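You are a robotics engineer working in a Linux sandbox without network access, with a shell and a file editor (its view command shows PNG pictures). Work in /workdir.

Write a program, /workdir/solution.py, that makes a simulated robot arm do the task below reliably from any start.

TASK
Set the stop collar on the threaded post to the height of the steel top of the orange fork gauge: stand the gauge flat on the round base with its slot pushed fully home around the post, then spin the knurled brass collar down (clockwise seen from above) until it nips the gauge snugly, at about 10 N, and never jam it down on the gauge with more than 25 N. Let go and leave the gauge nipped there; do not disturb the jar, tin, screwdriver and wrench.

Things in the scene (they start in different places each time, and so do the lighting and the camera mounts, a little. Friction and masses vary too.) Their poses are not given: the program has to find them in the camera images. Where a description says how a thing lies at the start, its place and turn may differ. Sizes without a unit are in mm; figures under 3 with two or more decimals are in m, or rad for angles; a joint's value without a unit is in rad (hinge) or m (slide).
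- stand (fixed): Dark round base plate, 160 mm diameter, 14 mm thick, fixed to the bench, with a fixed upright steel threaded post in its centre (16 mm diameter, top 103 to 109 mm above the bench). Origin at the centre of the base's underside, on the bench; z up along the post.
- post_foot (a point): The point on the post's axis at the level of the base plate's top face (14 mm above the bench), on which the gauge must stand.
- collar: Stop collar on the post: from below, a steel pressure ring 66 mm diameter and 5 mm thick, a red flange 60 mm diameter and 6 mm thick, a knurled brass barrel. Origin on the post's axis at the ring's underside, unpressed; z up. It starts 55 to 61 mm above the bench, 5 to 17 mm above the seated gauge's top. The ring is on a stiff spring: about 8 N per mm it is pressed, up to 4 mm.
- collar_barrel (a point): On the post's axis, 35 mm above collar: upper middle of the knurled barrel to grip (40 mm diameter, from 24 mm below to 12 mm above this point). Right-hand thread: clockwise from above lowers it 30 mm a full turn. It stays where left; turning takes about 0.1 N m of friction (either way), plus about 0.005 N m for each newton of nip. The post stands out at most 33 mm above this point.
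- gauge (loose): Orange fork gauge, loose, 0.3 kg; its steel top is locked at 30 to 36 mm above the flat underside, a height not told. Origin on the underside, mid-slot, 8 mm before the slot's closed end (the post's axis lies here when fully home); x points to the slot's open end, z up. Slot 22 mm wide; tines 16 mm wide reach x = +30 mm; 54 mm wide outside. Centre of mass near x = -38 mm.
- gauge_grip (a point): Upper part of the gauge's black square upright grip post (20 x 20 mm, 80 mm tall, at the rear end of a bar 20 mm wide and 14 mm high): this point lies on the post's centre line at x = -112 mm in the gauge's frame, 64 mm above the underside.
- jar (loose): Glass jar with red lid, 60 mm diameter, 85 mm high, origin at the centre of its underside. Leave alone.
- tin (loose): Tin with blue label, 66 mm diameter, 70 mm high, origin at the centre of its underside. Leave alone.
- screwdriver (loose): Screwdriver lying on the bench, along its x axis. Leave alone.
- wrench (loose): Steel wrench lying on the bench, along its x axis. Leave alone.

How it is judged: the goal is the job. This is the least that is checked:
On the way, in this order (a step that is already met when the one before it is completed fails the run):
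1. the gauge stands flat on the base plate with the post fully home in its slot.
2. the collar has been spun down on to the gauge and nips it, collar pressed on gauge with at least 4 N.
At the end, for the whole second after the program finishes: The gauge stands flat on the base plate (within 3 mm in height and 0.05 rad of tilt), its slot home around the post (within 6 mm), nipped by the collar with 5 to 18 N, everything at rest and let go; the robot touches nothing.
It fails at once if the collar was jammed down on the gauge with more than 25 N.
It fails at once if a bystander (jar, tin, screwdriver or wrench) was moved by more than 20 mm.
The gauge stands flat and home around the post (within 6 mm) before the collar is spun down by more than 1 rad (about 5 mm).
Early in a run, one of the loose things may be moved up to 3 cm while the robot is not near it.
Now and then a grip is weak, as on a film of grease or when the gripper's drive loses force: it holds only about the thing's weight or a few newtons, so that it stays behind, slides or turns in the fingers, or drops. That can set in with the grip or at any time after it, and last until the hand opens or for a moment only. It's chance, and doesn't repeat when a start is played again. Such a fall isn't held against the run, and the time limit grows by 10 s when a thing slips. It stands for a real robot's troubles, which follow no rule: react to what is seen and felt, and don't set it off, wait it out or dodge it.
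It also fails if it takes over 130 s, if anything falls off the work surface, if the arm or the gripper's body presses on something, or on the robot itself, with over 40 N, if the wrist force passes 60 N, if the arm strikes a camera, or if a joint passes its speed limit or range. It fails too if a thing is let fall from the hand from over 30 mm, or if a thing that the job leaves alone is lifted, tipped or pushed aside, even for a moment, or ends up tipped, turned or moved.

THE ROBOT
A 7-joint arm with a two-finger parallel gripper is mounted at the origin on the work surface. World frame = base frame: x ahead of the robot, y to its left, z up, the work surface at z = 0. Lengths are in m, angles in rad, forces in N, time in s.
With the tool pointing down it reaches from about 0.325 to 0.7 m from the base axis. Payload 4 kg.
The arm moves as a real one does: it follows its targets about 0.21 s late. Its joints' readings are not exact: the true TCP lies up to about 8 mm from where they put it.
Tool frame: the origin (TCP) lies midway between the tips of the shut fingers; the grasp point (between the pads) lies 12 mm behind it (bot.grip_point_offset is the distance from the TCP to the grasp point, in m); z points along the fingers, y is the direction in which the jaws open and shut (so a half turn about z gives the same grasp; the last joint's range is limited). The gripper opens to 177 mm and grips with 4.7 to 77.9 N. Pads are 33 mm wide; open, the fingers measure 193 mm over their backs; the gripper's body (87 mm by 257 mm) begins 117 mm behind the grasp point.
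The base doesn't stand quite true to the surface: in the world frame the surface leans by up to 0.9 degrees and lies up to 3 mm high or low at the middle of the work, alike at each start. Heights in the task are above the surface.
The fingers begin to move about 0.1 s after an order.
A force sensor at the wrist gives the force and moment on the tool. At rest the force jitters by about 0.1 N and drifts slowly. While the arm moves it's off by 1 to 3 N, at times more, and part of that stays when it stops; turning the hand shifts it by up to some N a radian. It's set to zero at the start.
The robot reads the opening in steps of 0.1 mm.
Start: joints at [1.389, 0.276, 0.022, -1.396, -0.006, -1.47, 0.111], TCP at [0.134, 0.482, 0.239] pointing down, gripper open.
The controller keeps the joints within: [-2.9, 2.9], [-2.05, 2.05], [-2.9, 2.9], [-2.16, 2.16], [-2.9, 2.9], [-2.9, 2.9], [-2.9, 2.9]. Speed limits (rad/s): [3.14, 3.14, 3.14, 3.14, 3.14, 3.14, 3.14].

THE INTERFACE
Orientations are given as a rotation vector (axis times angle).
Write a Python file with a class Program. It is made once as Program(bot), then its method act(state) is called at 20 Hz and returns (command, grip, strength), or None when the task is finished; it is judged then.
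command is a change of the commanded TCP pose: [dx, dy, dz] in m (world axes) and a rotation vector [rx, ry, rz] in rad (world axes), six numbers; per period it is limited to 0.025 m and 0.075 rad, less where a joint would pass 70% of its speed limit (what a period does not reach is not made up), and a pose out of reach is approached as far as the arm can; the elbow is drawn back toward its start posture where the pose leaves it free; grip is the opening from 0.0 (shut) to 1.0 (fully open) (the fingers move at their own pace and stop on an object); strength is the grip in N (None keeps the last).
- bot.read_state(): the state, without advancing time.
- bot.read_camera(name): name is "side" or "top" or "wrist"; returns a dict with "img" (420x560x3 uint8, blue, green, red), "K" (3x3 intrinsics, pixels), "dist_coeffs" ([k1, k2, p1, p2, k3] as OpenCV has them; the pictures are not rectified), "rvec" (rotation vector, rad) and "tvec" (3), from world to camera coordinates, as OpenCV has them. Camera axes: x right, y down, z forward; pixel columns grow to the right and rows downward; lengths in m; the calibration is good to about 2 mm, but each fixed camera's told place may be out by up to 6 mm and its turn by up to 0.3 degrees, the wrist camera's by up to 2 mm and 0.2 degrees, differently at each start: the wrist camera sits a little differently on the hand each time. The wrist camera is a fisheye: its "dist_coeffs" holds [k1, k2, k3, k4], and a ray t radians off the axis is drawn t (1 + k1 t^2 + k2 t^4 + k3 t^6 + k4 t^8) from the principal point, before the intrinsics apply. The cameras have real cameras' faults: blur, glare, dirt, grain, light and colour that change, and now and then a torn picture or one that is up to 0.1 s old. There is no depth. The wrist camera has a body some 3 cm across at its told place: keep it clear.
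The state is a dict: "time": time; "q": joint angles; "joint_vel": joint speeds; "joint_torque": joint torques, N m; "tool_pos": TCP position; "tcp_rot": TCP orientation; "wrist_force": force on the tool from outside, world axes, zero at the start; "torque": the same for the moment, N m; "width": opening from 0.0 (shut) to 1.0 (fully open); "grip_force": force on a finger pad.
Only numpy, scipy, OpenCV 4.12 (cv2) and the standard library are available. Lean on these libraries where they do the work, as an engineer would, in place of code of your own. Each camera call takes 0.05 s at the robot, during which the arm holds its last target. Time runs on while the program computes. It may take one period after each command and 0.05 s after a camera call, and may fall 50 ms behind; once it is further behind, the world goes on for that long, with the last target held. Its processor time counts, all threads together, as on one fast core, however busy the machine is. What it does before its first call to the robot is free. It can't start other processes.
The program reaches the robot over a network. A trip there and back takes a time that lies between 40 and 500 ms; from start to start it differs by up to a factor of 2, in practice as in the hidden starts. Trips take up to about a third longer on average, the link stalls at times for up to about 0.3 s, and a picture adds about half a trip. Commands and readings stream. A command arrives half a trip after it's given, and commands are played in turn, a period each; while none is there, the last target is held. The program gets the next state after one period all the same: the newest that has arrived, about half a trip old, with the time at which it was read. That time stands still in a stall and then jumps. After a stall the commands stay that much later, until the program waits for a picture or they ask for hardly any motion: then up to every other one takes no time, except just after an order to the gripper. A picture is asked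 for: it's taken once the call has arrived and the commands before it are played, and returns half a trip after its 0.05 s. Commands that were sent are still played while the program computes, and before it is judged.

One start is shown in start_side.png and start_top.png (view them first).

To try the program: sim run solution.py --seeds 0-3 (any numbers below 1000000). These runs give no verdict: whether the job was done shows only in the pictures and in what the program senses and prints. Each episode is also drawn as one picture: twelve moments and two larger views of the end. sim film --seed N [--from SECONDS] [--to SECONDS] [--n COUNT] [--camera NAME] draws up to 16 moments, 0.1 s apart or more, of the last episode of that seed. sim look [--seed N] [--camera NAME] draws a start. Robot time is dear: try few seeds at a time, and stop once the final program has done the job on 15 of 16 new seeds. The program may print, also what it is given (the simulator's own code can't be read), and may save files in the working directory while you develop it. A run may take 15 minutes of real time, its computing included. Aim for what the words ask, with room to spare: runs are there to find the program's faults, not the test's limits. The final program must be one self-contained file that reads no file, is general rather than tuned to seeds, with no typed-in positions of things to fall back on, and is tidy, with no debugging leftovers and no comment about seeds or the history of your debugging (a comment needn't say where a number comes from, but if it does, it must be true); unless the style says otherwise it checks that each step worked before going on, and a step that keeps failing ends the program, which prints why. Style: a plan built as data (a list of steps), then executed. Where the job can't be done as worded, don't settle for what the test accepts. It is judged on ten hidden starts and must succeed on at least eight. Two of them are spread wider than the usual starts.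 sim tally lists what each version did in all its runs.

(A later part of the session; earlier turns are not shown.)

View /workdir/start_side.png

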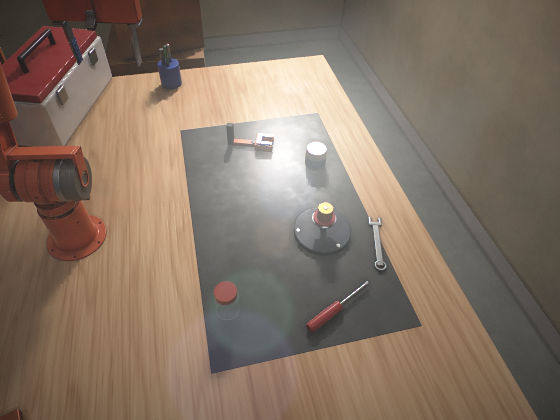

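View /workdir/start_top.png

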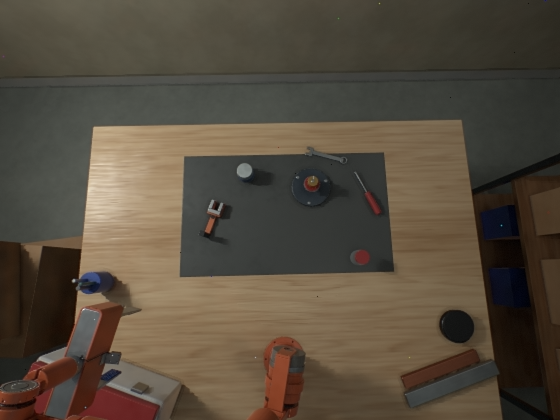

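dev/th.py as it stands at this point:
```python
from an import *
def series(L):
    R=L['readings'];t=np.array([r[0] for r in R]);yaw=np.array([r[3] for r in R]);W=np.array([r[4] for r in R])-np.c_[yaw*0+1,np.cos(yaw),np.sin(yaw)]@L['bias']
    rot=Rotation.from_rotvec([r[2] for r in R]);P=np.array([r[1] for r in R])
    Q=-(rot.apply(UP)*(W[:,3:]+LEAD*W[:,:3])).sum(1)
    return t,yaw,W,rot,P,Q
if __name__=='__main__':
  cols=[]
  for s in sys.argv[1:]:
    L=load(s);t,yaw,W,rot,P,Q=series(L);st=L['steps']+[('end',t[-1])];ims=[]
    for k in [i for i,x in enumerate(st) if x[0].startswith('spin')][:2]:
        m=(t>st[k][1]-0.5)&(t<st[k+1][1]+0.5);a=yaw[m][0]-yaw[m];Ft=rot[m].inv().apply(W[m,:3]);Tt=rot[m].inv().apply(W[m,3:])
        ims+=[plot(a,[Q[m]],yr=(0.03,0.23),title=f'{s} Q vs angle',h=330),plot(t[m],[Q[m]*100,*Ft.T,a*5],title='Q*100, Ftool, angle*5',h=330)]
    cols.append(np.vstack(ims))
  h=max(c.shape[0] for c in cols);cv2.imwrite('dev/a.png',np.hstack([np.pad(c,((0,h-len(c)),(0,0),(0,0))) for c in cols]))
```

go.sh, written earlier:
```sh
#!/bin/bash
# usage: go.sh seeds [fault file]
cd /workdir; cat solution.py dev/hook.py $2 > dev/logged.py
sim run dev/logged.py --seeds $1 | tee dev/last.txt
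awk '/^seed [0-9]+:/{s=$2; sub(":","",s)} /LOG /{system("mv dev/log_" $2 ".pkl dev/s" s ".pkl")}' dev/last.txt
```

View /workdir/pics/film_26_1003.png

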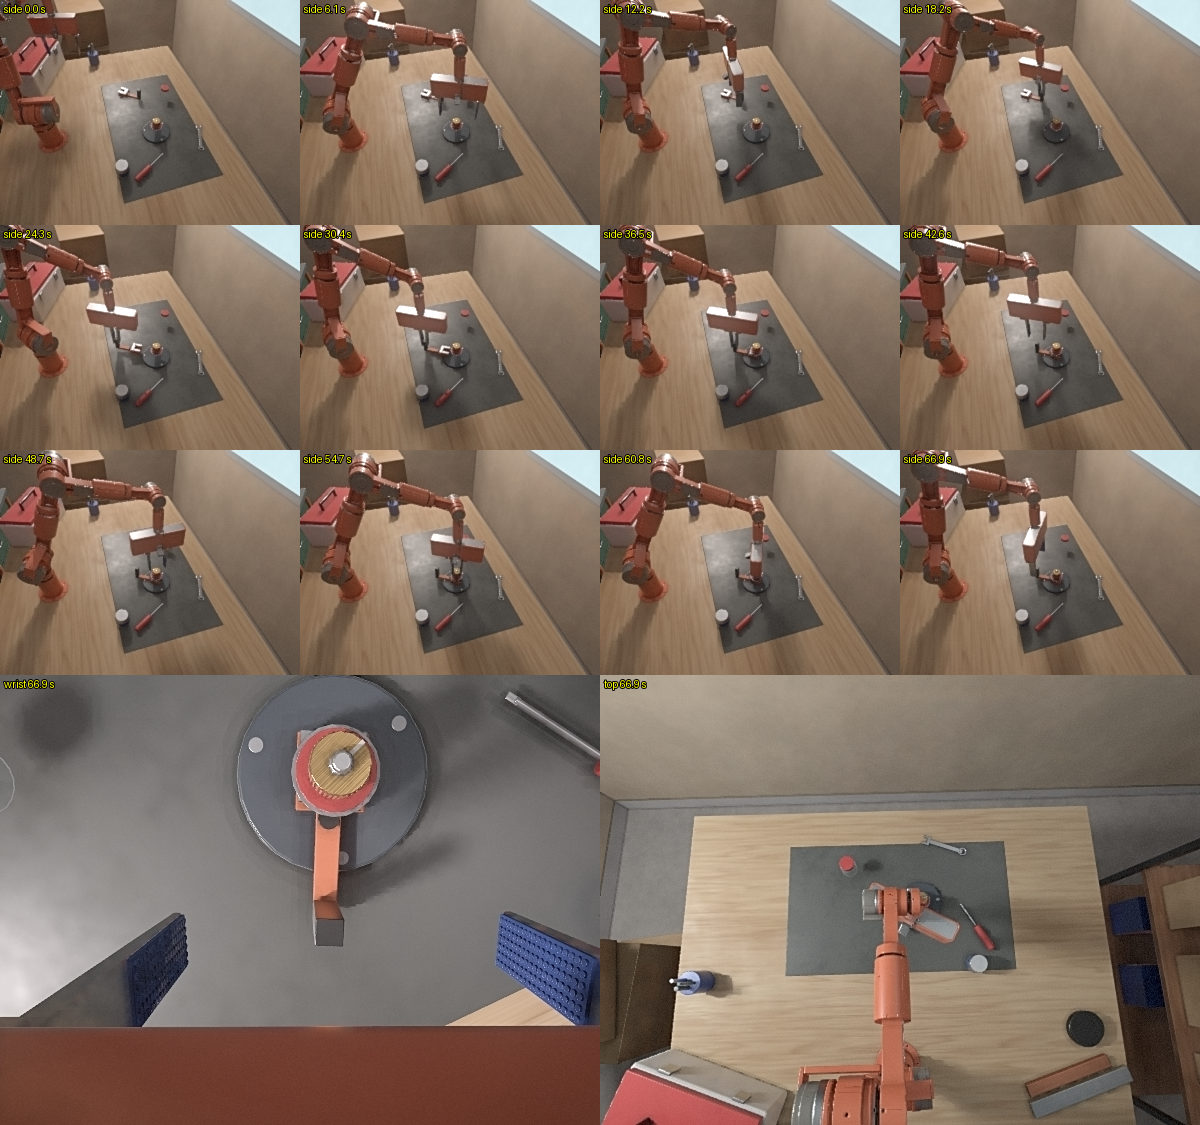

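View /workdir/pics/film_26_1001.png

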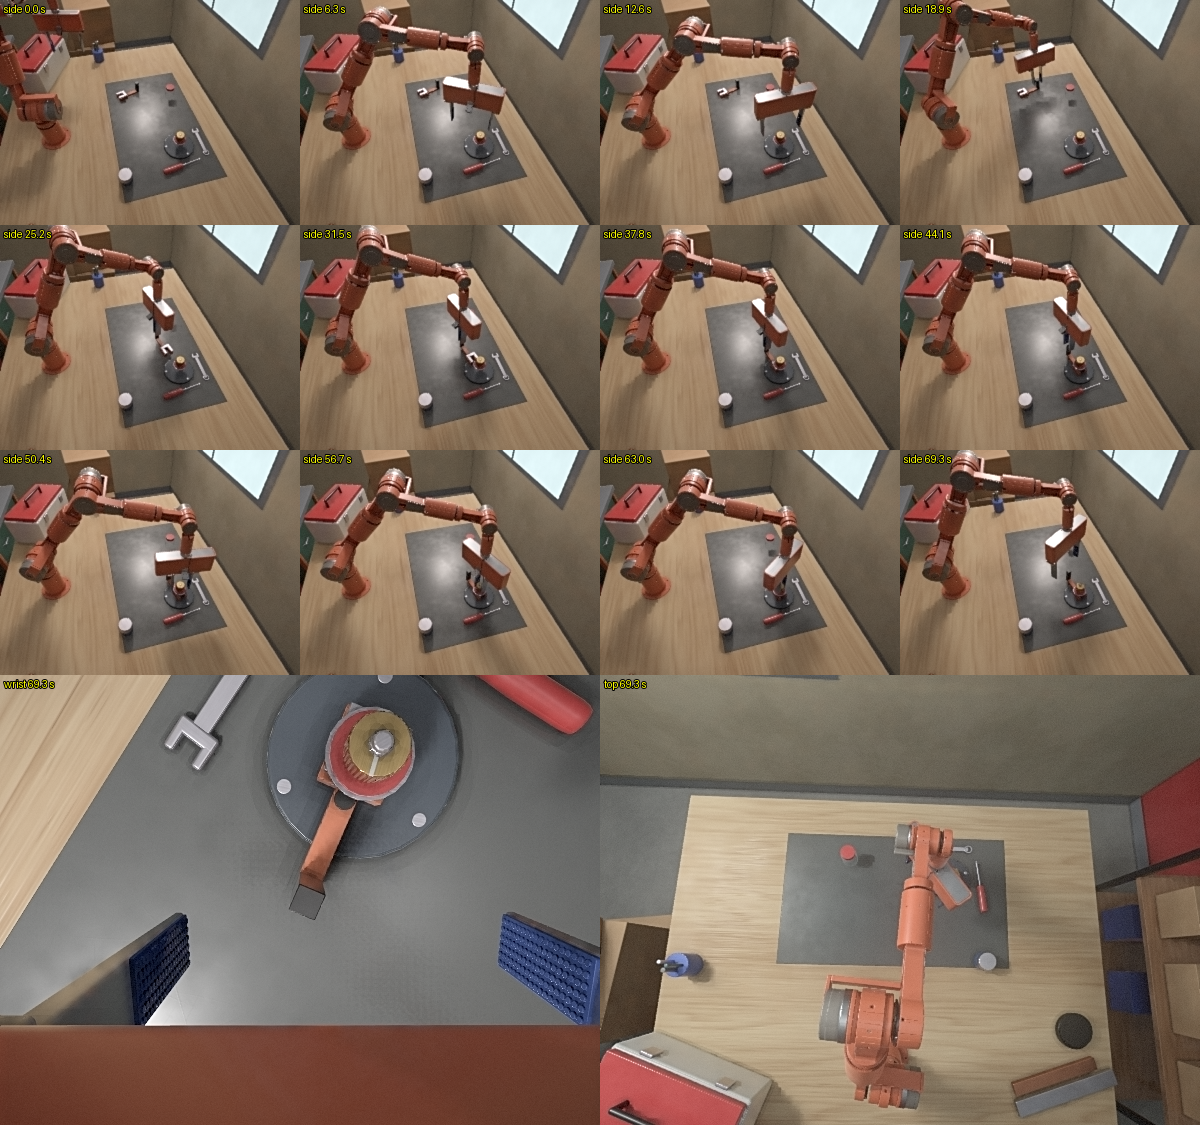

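```bash
cd /workdir && sim run solution.py --seeds 1004-1007
```

```text
seed 1004: ran (68.23 s, 1.98 s of it while the program computed)
  peaks (forces smoothed over 0.04 s; joint_speed as a share of its limit): {'wrist_N': 14.39, 'joint_speed': 0.4}
  printed:
    Done: gauge seen 0.5 mm from home; collar spun 2.64 rad, to a nip of 10.3 N by the spring's travel.
seed 1005: ran (60.8 s, 1.97 s of it while the program computed)
  peaks (forces smoothed over 0.04 s; joint_speed as a share of its limit): {'wrist_N': 12.26, 'joint_speed': 0.47}
  printed:
    Done: gauge seen 1.3 mm from home; collar spun 1.88 rad, to a nip of 10.3 N by the spring's travel.
seed 1006: ran (64.18 s, 1.97 s of it while the program computed)
  peaks (forces smoothed over 0.04 s; joint_speed as a share of its limit): {'wrist_N': 26.21, 'joint_speed': 0.42}
  printed:
    Done: gauge seen 1.9 mm from home; collar spun 3.04 rad, to a nip of 10.5 N by the spring's travel.
seed 1007: ran (63.23 s, 1.88 s of it while the program computed)
  peaks (forces smoothed over 0.04 s; joint_speed as a share of its limit): {'wrist_N': 12.97, 'joint_speed': 0.39}
  printed:
    Done: gauge seen 2.8 mm from home; collar spun 2.02 rad, to a nip of 10.3 N by the spring's travel.
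seed 1004 drawn, picture: /workdir/pics/film_30_1004.png
seed 1005 drawn, picture: /workdir/pics/film_30_1005.png
seed 1006 drawn, picture: /workdir/pics/film_30_1006.png
seed 1007 drawn, picture: /workdir/pics/film_30_1007.png
4 run
```

View /workdir/pics/film_30_1006.png

```bash
cd /workdir && cat dev/go.sh; cat dev/sum.py; ls dev
```

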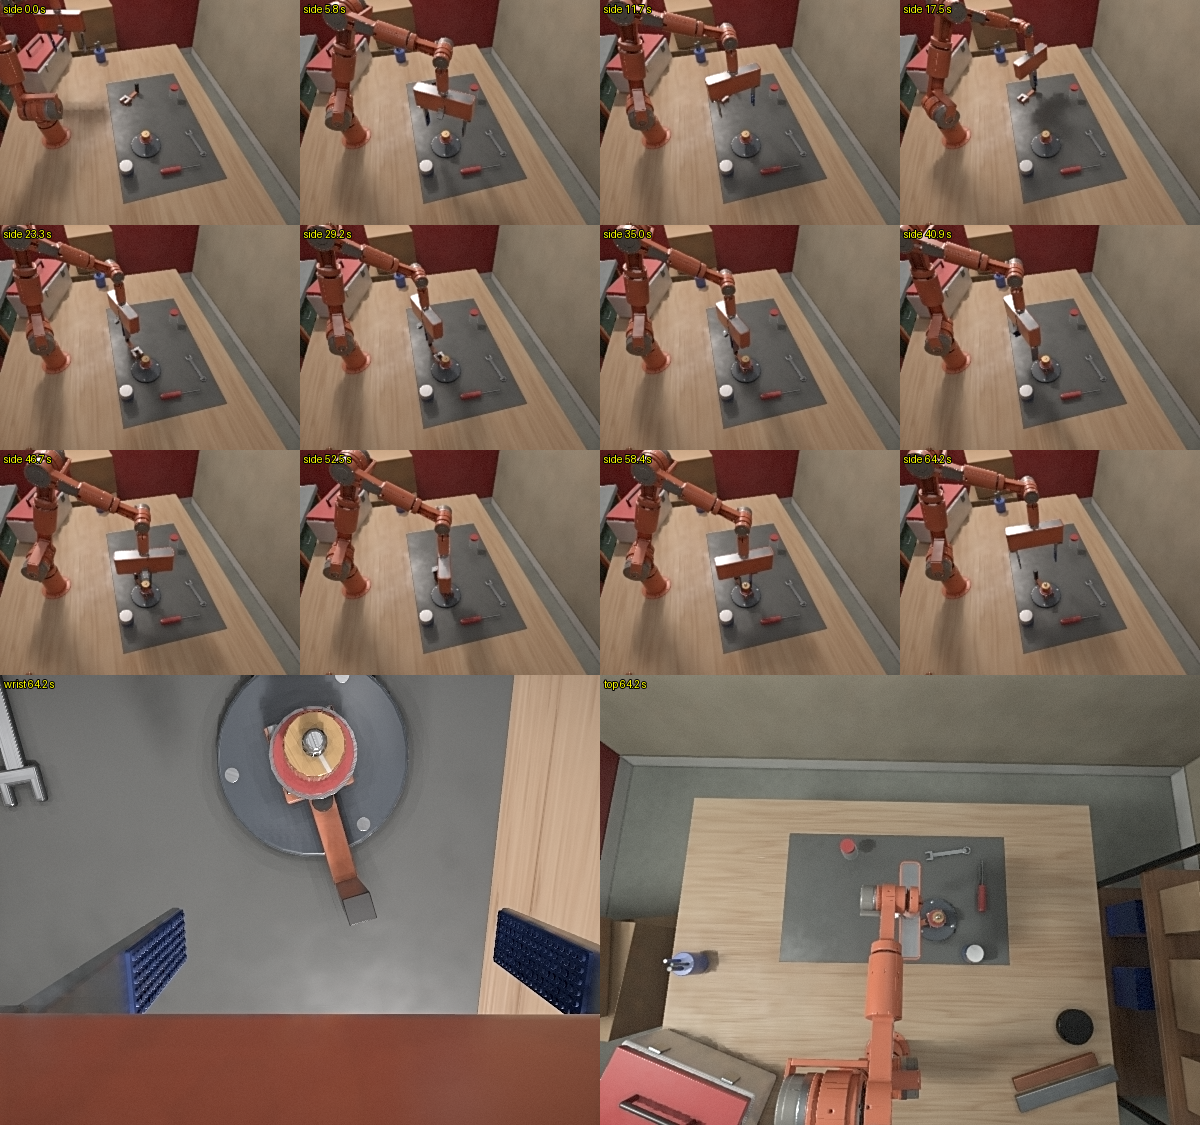

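```text
#!/bin/bash
# usage: go.sh seeds [fault file]
cd /workdir; cat solution.py dev/hook.py $2 > dev/logged.py
sim run dev/logged.py --seeds $1 | tee dev/last.txt
awk '/^seed [0-9]+:/{s=$2; sub(":","",s)} /LOG /{system("mv dev/log_" $2 ".pkl dev/s" s ".pkl")}' dev/last.txt
from th import *
ims=[]
for s in sys.argv[1:]:
    L=load(s);t,yaw,W,rot,P,Q=series(L);st=L['steps']+[('end',t[-1])]
    def span(n,n2=None):
        k=[i for i,x in enumerate(st) if x[0].startswith(n)]
        if not k: return None
        j=k[-1]+1 if n2 is None else min(k[-1]+n2,len(st)-1)
        return (t>st[k[-1]][1])&(t<st[j][1])
    out=f'{s}: '
    if 'set the gauge down' in L:
        G=RigidTransform.from_matrix(L['set the gauge down']['gauge']);f=[f for f in L['fits'] if len(f[2])==3 and L['shots'][f[0]][2]['time']>[x[1] for x in st if x[0].startswith('set')][-1]][0]
        out+=f"seat {G.inv().apply(f[2])[:2]*1e3} vs S {G.inv().apply(L['measure the stand']['collar'])[:2]*1e3} togo {L['slide home']['togo']*1e3:.1f} bench {L['measure the stand']['bench']*1e3:.1f} {L['grasp the gauge']['bench']*1e3:.1f} {L['touch the plate']['bench']*1e3:.1f} mount {L['measure the stand']['mount']*1e3} M {L['line up']['overhang']:.2f} S {L['measure the stand']['collar'][:2]}"
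    if 'let go' in L:
        G2=RigidTransform.from_matrix(L['let go']['gauge']);f=[f for f in L['fits'] if len(f[2])==3][-1];out+=f" END {G2.inv().apply(f[2])[:2]*1e3} rot {wrap(heading_of(G2)-heading_of(G)):.3f}"
    best={}
    for f in L['fits']: best[(f[0],len(f[2]))]=max(best.get((f[0],len(f[2])),0),f[3])
    print(out,'minmet %.2f'%min(best.values()))
    m=span('touch',3)
    if m is not None:
        h=heading_of(RigidTransform.from_matrix(L['set the gauge down']['gauge'])) if 'set the gauge down' in L else 0
        F=Rotation.from_euler('z',-h).apply(W[m,:3]);a=plot(t[m],[*F.T,(P[m,2]-P[m,2].min())*1e3],yr=(-15,15),w=900,h=250,title=f'{s} F fwd(r) left(g) up(b) z(k)',marks=[x[1] for x in st])
        m=span('spin');b=np.zeros_like(a)
        if m is not None:
            A=yaw[m][0]-yaw[m];b=plot(A,[Q[m],*(0.1+W[m,:3].T*0.004)],yr=(0.02,0.27),w=900,h=250,title='Q; F 0.1+0.004F',marks=[A.max()-L['spin the collar']['nip']/NIP_PER_RADIAN] if 'spin the collar' in L else [])
        ims.append(np.hstack([a,b]))
cv2.imwrite('dev/a.png',np.vstack(ims))
a.png
an.py
b.png
c.png
cam.py
ed.py
fA.py
fB.py
go.sh
hook.py
last.txt
logged.py
p1.pkl
p2.pkl
plot.py
probe1.py
probe2.py
s0.pkl
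s1.pkl
s10.pkl
s11.pkl
s12.pkl
s13.pkl
s2.pkl
s214.pkl
s227.pkl
s228.pkl
s246.pkl
s3.pkl
s4.pkl
s5.pkl
s6.pkl
s7.pkl
s8.pkl
s9.pkl
sides.png
sum.py
t1.py
t10.py
t11.py
t12.py
t13.py
t14.py
t15.py
t2.py
t3.py
t4.py
t5.py
t6.py
t7.py
t8.py
t9.py
th.py
tops.png
vis.py
```

```bash
cd /workdir && dev/go.sh 1006 && cd dev && python3 - <<'E'
from th import *
L=load('1006') if False else None
E
cd /workdir && python3 dev/sum.py 1006 && PYTHONPATH=dev python3 - <<'E'
from th import *
L=load('1006');t,yaw,W,rot,P,Q=series(L)
st=L['steps']+[('end',t[-1])]
for a,b in zip(st,st[1:]):
    m=(t>=a[1])&(t<b[1])
    if m.any():
        i=np.flatnonzero(m)[np.linalg.norm(W[m,:3],axis=1).argmax()]
        print(a[0],round(a[1],1),'peak at',round(t[i],1),W[i,:3].round(1))
E
```

```text
seed 1006: stopped at 25.21 s: the program stopped with an error, or used up its computing time (25.21 s, 1.82 s of it while the program computed)
  peaks (forces smoothed over 0.04 s; joint_speed as a share of its limit): {'wrist_N': 6.09, 'joint_speed': 0.4}
  printed:
    Traceback (most recent call last):
      File "/workdir/dev/logged.py", line 1285, in act
        if r is None or s.n % 400 == 0: s.save()
                                        ~~~~~~^^
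      File "/workdir/dev/logged.py", line 1277, in save
        LOG['readings'] = [(r.time, r.position, r.rotation.as_rotvec(), r.yaw, r.wrench, r.opening, r.grip_force) for r in s.arm.readings]; LOG['bias'] = s.arm.bias
                                                                                                    ^^^^^^^^^^^^
    AttributeError: 'Reading' object has no attribute 'grip_force'
    LOG 680115
seed 1006 drawn, picture: /workdir/pics/film_31_1006.png
1 run
mv: cannot stat 'dev/log_680115.pkl': No such file or directory
Traceback (most recent call last):
  File "<stdin>", line 1, in <module>
  File "/workdir/dev/th.py", line 1, in <module>
    from an import *
  File "/workdir/dev/an.py", line 2, in <module>
    from solution import *
ModuleNotFoundError: No module named 'solution'
Traceback (most recent call last):
  File "/workdir/dev/sum.py", line 4, in <module>
    L=load(s);t,yaw,W,rot,P,Q=series(L);st=L['steps']+[('end',t[-1])]
  File "/workdir/dev/an.py", line 6, in load
    def load(s): return pickle.load(open(f'dev/s{s}.pkl','rb'))
                                    ~~~~^^^^^^^^^^^^^^^^^^^^^^
FileNotFoundError: [Errno 2] No such file or directory: 'dev/s1006.pkl'
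```

```bash
cd /workdir && sed -i 's/r.opening, r.grip_force)/r.opening, 0.0)/' dev/hook.py && grep -n grip_force dev/hook.py; dev/go.sh 1006 && python3 dev/sum.py 1006 && PYTHONPATH=dev:. python3 - <<'E'
from th import *
L=load('1006');t,yaw,W,rot,P,Q=series(L)
st=L['steps']+[('end',t[-1])]
for a,b in zip(st,st[1:]):
    m=(t>=a[1])&(t<b[1])
    if m.any():
        i=np.flatnonzero(m)[np.linalg.norm(W[m,:3],axis=1).argmax()]
        print(a[0],round(a[1],1),'peak at',round(t[i],1),W[i,:3].round(1))
E
```

```text
seed 1006: ran (64.27 s, 1.97 s of it while the program computed)
  peaks (forces smoothed over 0.04 s; joint_speed as a share of its limit): {'wrist_N': 26.69, 'joint_speed': 0.42}
  printed:
    LOG 680115
    Done: gauge seen 2.0 mm from home; collar spun 3.04 rad, to a nip of 10.4 N by the spring's travel.
    survey@0 measure@1 find@10 grasp@14 carry@19 line@21 touch@24 slide@29 set@37 grip@41 ease@46 spin@46 let@59
seed 1006 drawn, picture: /workdir/pics/film_32_1006.png
1 run
1006: seat [ 0.3726 -1.8097] vs S [-1.1665 -1.0119] togo -0.6 bench -2.6 -3.6 -1.5 mount [-1.1679  1.34  ] M 0.14 S [ 0.4763 -0.1635] END [ 0.3746 -1.9803] rot -0.001 minmet 0.71
Traceback (most recent call last):
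  File "<stdin>", line 1, in <module>
  File "/workdir/dev/th.py", line 1, in <module>
    from an import *
  File "/workdir/dev/an.py", line 2, in <module>
    from solution import *
  File "/workdir/solution.py", line 11, in <module>
    import cv2
ModuleNotFoundError: No module named 'cv2'
```

```bash
cd /workdir && cat > dev/peaks.py <<'E'
from th import *
L=load(sys.argv[1]);t,yaw,W,rot,P,Q=series(L)
st=L['steps']+[('end',t[-1])]
for a,b in zip(st,st[1:]):
    m=(t>=a[1])&(t<b[1])
    if m.any():
        i=np.flatnonzero(m)[np.linalg.norm(W[m,:3],axis=1).argmax()]
        print(a[0],round(a[1],1),'peak at',round(t[i],1),W[i,:3].round(1))
E
python3 dev/peaks.py 1006
```

View /workdir/dev/a.png

```text
survey 0.0 peak at 0.0 [ 0.3 -0.2  0. ]
measure the stand 0.8 peak at 3.7 [-0.9  1.   2.2]
find the gauge 10.1 peak at 11.5 [-0.2  1.7  1.2]
grasp the gauge 13.6 peak at 18.4 [3.4 2.2 5.1]
carry the gauge 19.4 peak at 20.9 [ 2.4 -0.7 -3.2]
line up 21.3 peak at 23.3 [-0.1  2.2 -2.6]
touch the plate 24.2 peak at 27.6 [-3.4  2.5 12. ]
slide home 29.0 peak at 36.9 [-3.2  7.4  1.4]
set the gauge down 37.0 peak at 37.1 [-3.9  8.9  2.8]
grip the collar 41.4 peak at 46.2 [ 1.2 -0.5  2.1]
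spin the collar 46.3 peak at 55.1 [ -0.4  -4.7 -27.1]
let go 59.0 peak at 59.0 [-10.6  -0.6  -2.6]
```

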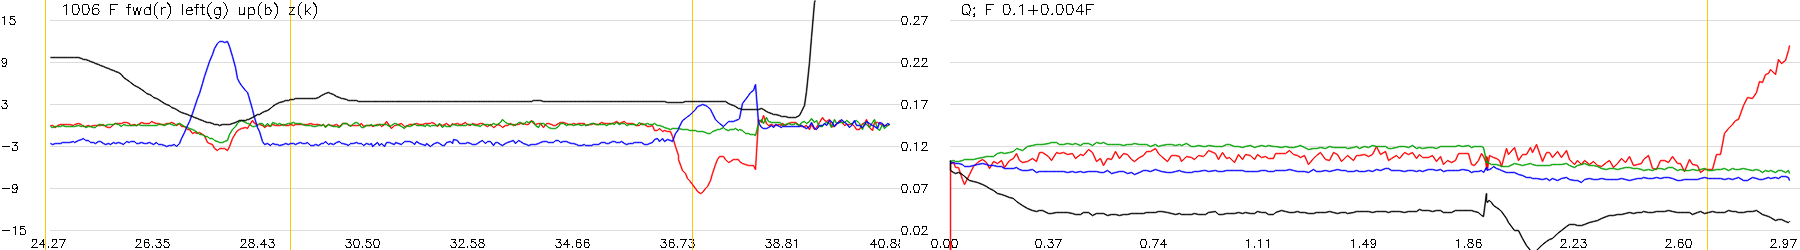

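```bash
cd /workdir && md5sum solution.py && sim run solution.py --seeds 1008-1011
```

```text
9ec2f26e8ef504f646467bb24a3dda0e  solution.py
seed 1008: ran (63.9 s, 1.9 s of it while the program computed)
  peaks (forces smoothed over 0.04 s; joint_speed as a share of its limit): {'wrist_N': 12.24, 'joint_speed': 0.4}
  printed:
    Done: gauge seen 0.6 mm from home; collar spun 2.49 rad, to a nip of 10.3 N by the spring's travel.
seed 1009: ran (64.49 s, 1.93 s of it while the program computed)
  peaks (forces smoothed over 0.04 s; joint_speed as a share of its limit): {'wrist_N': 12.68, 'joint_speed': 0.39}
  printed:
    Done: gauge seen 0.2 mm from home; collar spun 2.30 rad, to a nip of 10.3 N by the spring's travel.
seed 1010: ran (75.13 s, 2.74 s of it while the program computed)
  peaks (forces smoothed over 0.04 s; joint_speed as a share of its limit): {'wrist_N': 13.5, 'joint_speed': 0.39}
  printed:
    18.1 s, grasp the gauge: the gauge did not come up with the hand
    Done: gauge seen 1.0 mm from home; collar spun 2.98 rad, to a nip of 10.3 N by the spring's travel.
seed 1011: ran (67.38 s, 1.94 s of it while the program computed)
  peaks (forces smoothed over 0.04 s; joint_speed as a share of its limit): {'wrist_N': 14.53, 'joint_speed': 0.41}
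  printed:
    Done: gauge seen 1.5 mm from home; collar spun 2.41 rad, to a nip of 10.4 N by the spring's travel.
seed 1008 drawn, picture: /workdir/pics/film_36_1008.png
seed 1009 drawn, picture: /workdir/pics/film_36_1009.png
seed 1010 drawn, picture: /workdir/pics/film_36_1010.png
seed 1011 drawn, picture: /workdir/pics/film_36_1011.png
4 run
```

View /workdir/pics/film_36_1010.png

```bash
cd /workdir && sim run solution.py --seeds 1012-1015
```

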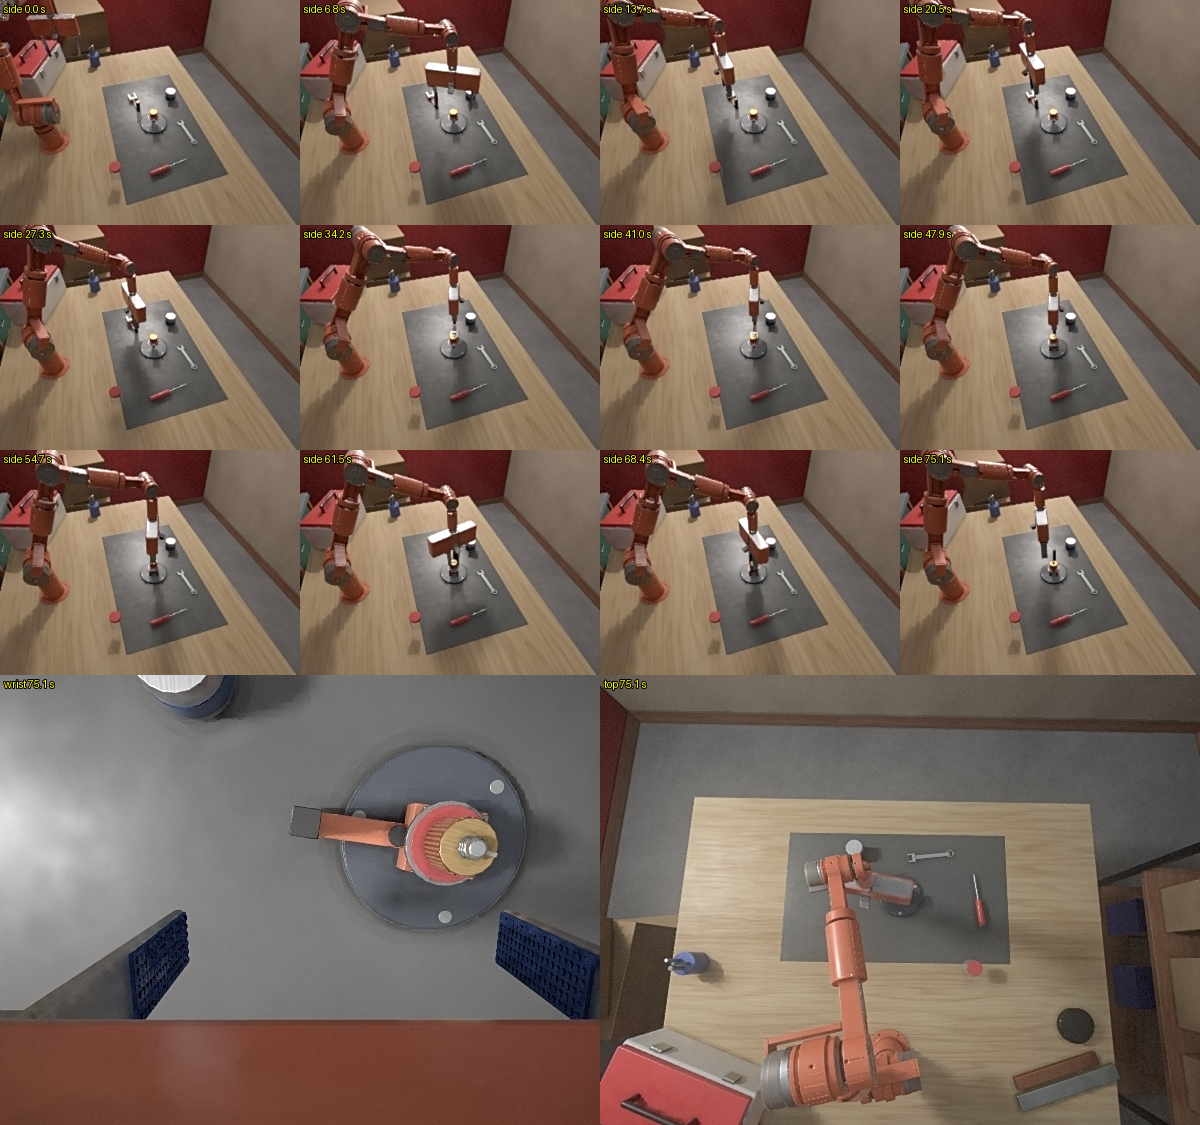

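```text
seed 1012: ran (71.36 s, 1.83 s of it while the program computed)
  peaks (forces smoothed over 0.04 s; joint_speed as a share of its limit): {'wrist_N': 14.04, 'joint_speed': 0.42}
  printed:
    Done: gauge seen 1.8 mm from home; collar spun 2.85 rad, to a nip of 10.4 N by the spring's travel.
seed 1013: ran (59.84 s, 1.96 s of it while the program computed)
  peaks (forces smoothed over 0.04 s; joint_speed as a share of its limit): {'wrist_N': 11.5, 'joint_speed': 0.4}
  printed:
    Done: gauge seen 1.0 mm from home; collar spun 1.94 rad, to a nip of 10.2 N by the spring's travel.
seed 1014: ran (68.76 s, 1.88 s of it while the program computed)
  peaks (forces smoothed over 0.04 s; joint_speed as a share of its limit): {'wrist_N': 14.35, 'joint_speed': 0.42}
  printed:
    Done: gauge seen 0.8 mm from home; collar spun 3.13 rad, to a nip of 10.4 N by the spring's travel.
seed 1015: ran (61.96 s, 1.85 s of it while the program computed)
  peaks (forces smoothed over 0.04 s; joint_speed as a share of its limit): {'wrist_N': 10.33, 'joint_speed': 0.42}
  printed:
    Done: gauge seen 2.0 mm from home; collar spun 1.78 rad, to a nip of 10.3 N by the spring's travel.
seed 1012 drawn, picture: /workdir/pics/film_40_1012.png
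seed 1013 drawn, picture: /workdir/pics/film_40_1013.png
seed 1014 drawn, picture: /workdir/pics/film_40_1014.png
seed 1015 drawn, picture: /workdir/pics/film_40_1015.png
4 run
```

```bash
cd /workdir && cat > dev/ends.py <<'E'
import cv2,glob,numpy as np
t=[]
for s in range(1000,1016):
    f=[x for x in sorted(glob.glob(f'pics/film_*_{s}.png')) if not x.startswith(('pics/film_31','pics/film_32'))][0]
    im=cv2.imread(f)[675:1030,100:600].copy()
    cv2.putText(im,str(s),(5,25),0,0.8,(0,255,255),2); t.append(cv2.resize(im,(450,320)))
cv2.imwrite('dev/a.png',np.vstack([np.hstack(t[i:i+4]) for i in range(0,16,4)]))
E
python3 dev/ends.py; sim tally; md5sum solution.py; tail -3 solution.py
```

View /workdir/dev/a.png

```text
version 1, dev/probe1.py: 1 runs, on seeds 0; peak wrist force 1 N, highest fall 0 mm, largest shift of a thing to be left alone 0 mm
version 2, dev/probe2.py: 1 runs, on seeds 0; peak wrist force 43 N, highest fall 0 mm, largest shift of a thing to be left alone 0 mm
version 3, dev/logged.py: 2 runs, on seeds 0-1; peak wrist force 17 N, highest fall 0 mm, largest shift of a thing to be left alone 0 mm
version 4, dev/logged.py: 2 runs, on seeds 0-1; peak wrist force 20 N, highest fall 0 mm, largest shift of a thing to be left alone 0 mm
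version 5, dev/logged.py: 4 runs, on seeds 2-5; peak wrist force 31 N, highest fall 0 mm, largest shift of a thing to be left alone 0 mm
version 6, dev/logged.py: 4 runs, on seeds 6-9; peak wrist force 19 N, highest fall 0 mm, largest shift of a thing to be left alone 0 mm
version 7, dev/logged.py: 2 runs, on seeds 10-11; peak wrist force 16 N, highest fall 0 mm, largest shift of a thing to be left alone 0 mm
version 8, dev/logged.py: 2 runs, on seeds 12-13; peak wrist force 17 N, highest fall 0 mm, largest shift of a thing to be left alone 0 mm
version 9, dev/logged.py: 4 runs, on seeds 214,227-228,246; peak wrist force 17 N, highest fall 0 mm, largest shift of a thing to be left alone 0 mm
version 10, solution.py as it stands: 16 runs, on seeds 1000-1015; peak wrist force 26 N, highest fall 0 mm, largest shift of a thing to be left alone 0 mm
version 11, dev/logged.py: 1 runs, on seeds 1006; peak wrist force 6 N, highest fall 0 mm, largest shift of a thing to be left alone 0 mm
version 12, dev/logged.py: 1 runs, on seeds 1006; peak wrist force 27 N, highest fall 0 mm, largest shift of a thing to be left alone 0 mm
9ec2f26e8ef504f646467bb24a3dda0e  solution.py
                index = names.index(AFTER_LOSING_THE_GAUGE if isinstance(setback, GaugeLost) else step.retry_from)
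        print(f"Done: gauge seen {self.job.off_home / MM:.1f} mm from home; collar spun {self.job.spun:.2f} rad, "
              f"to a nip of {self.job.nip:.1f} N by the spring's travel.")
```

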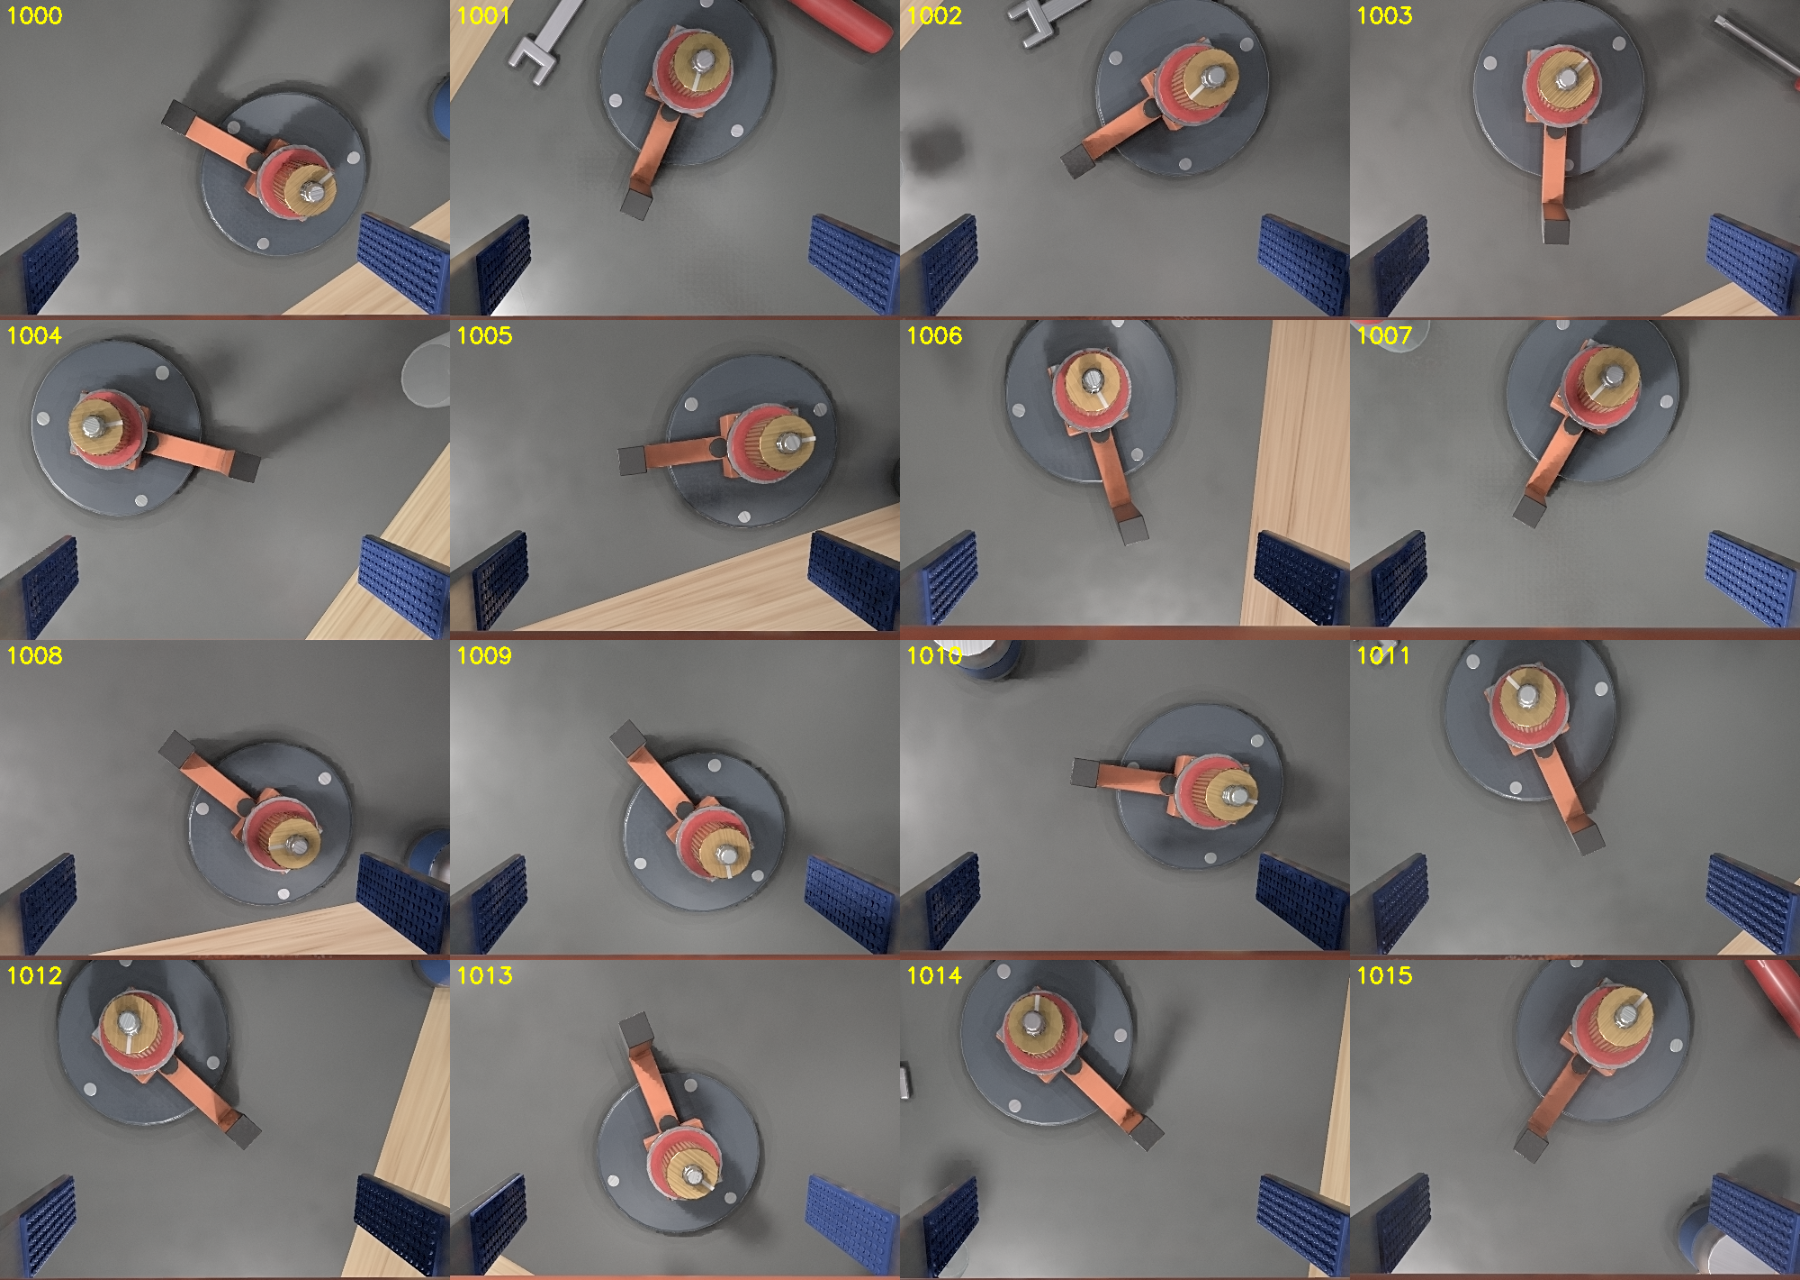

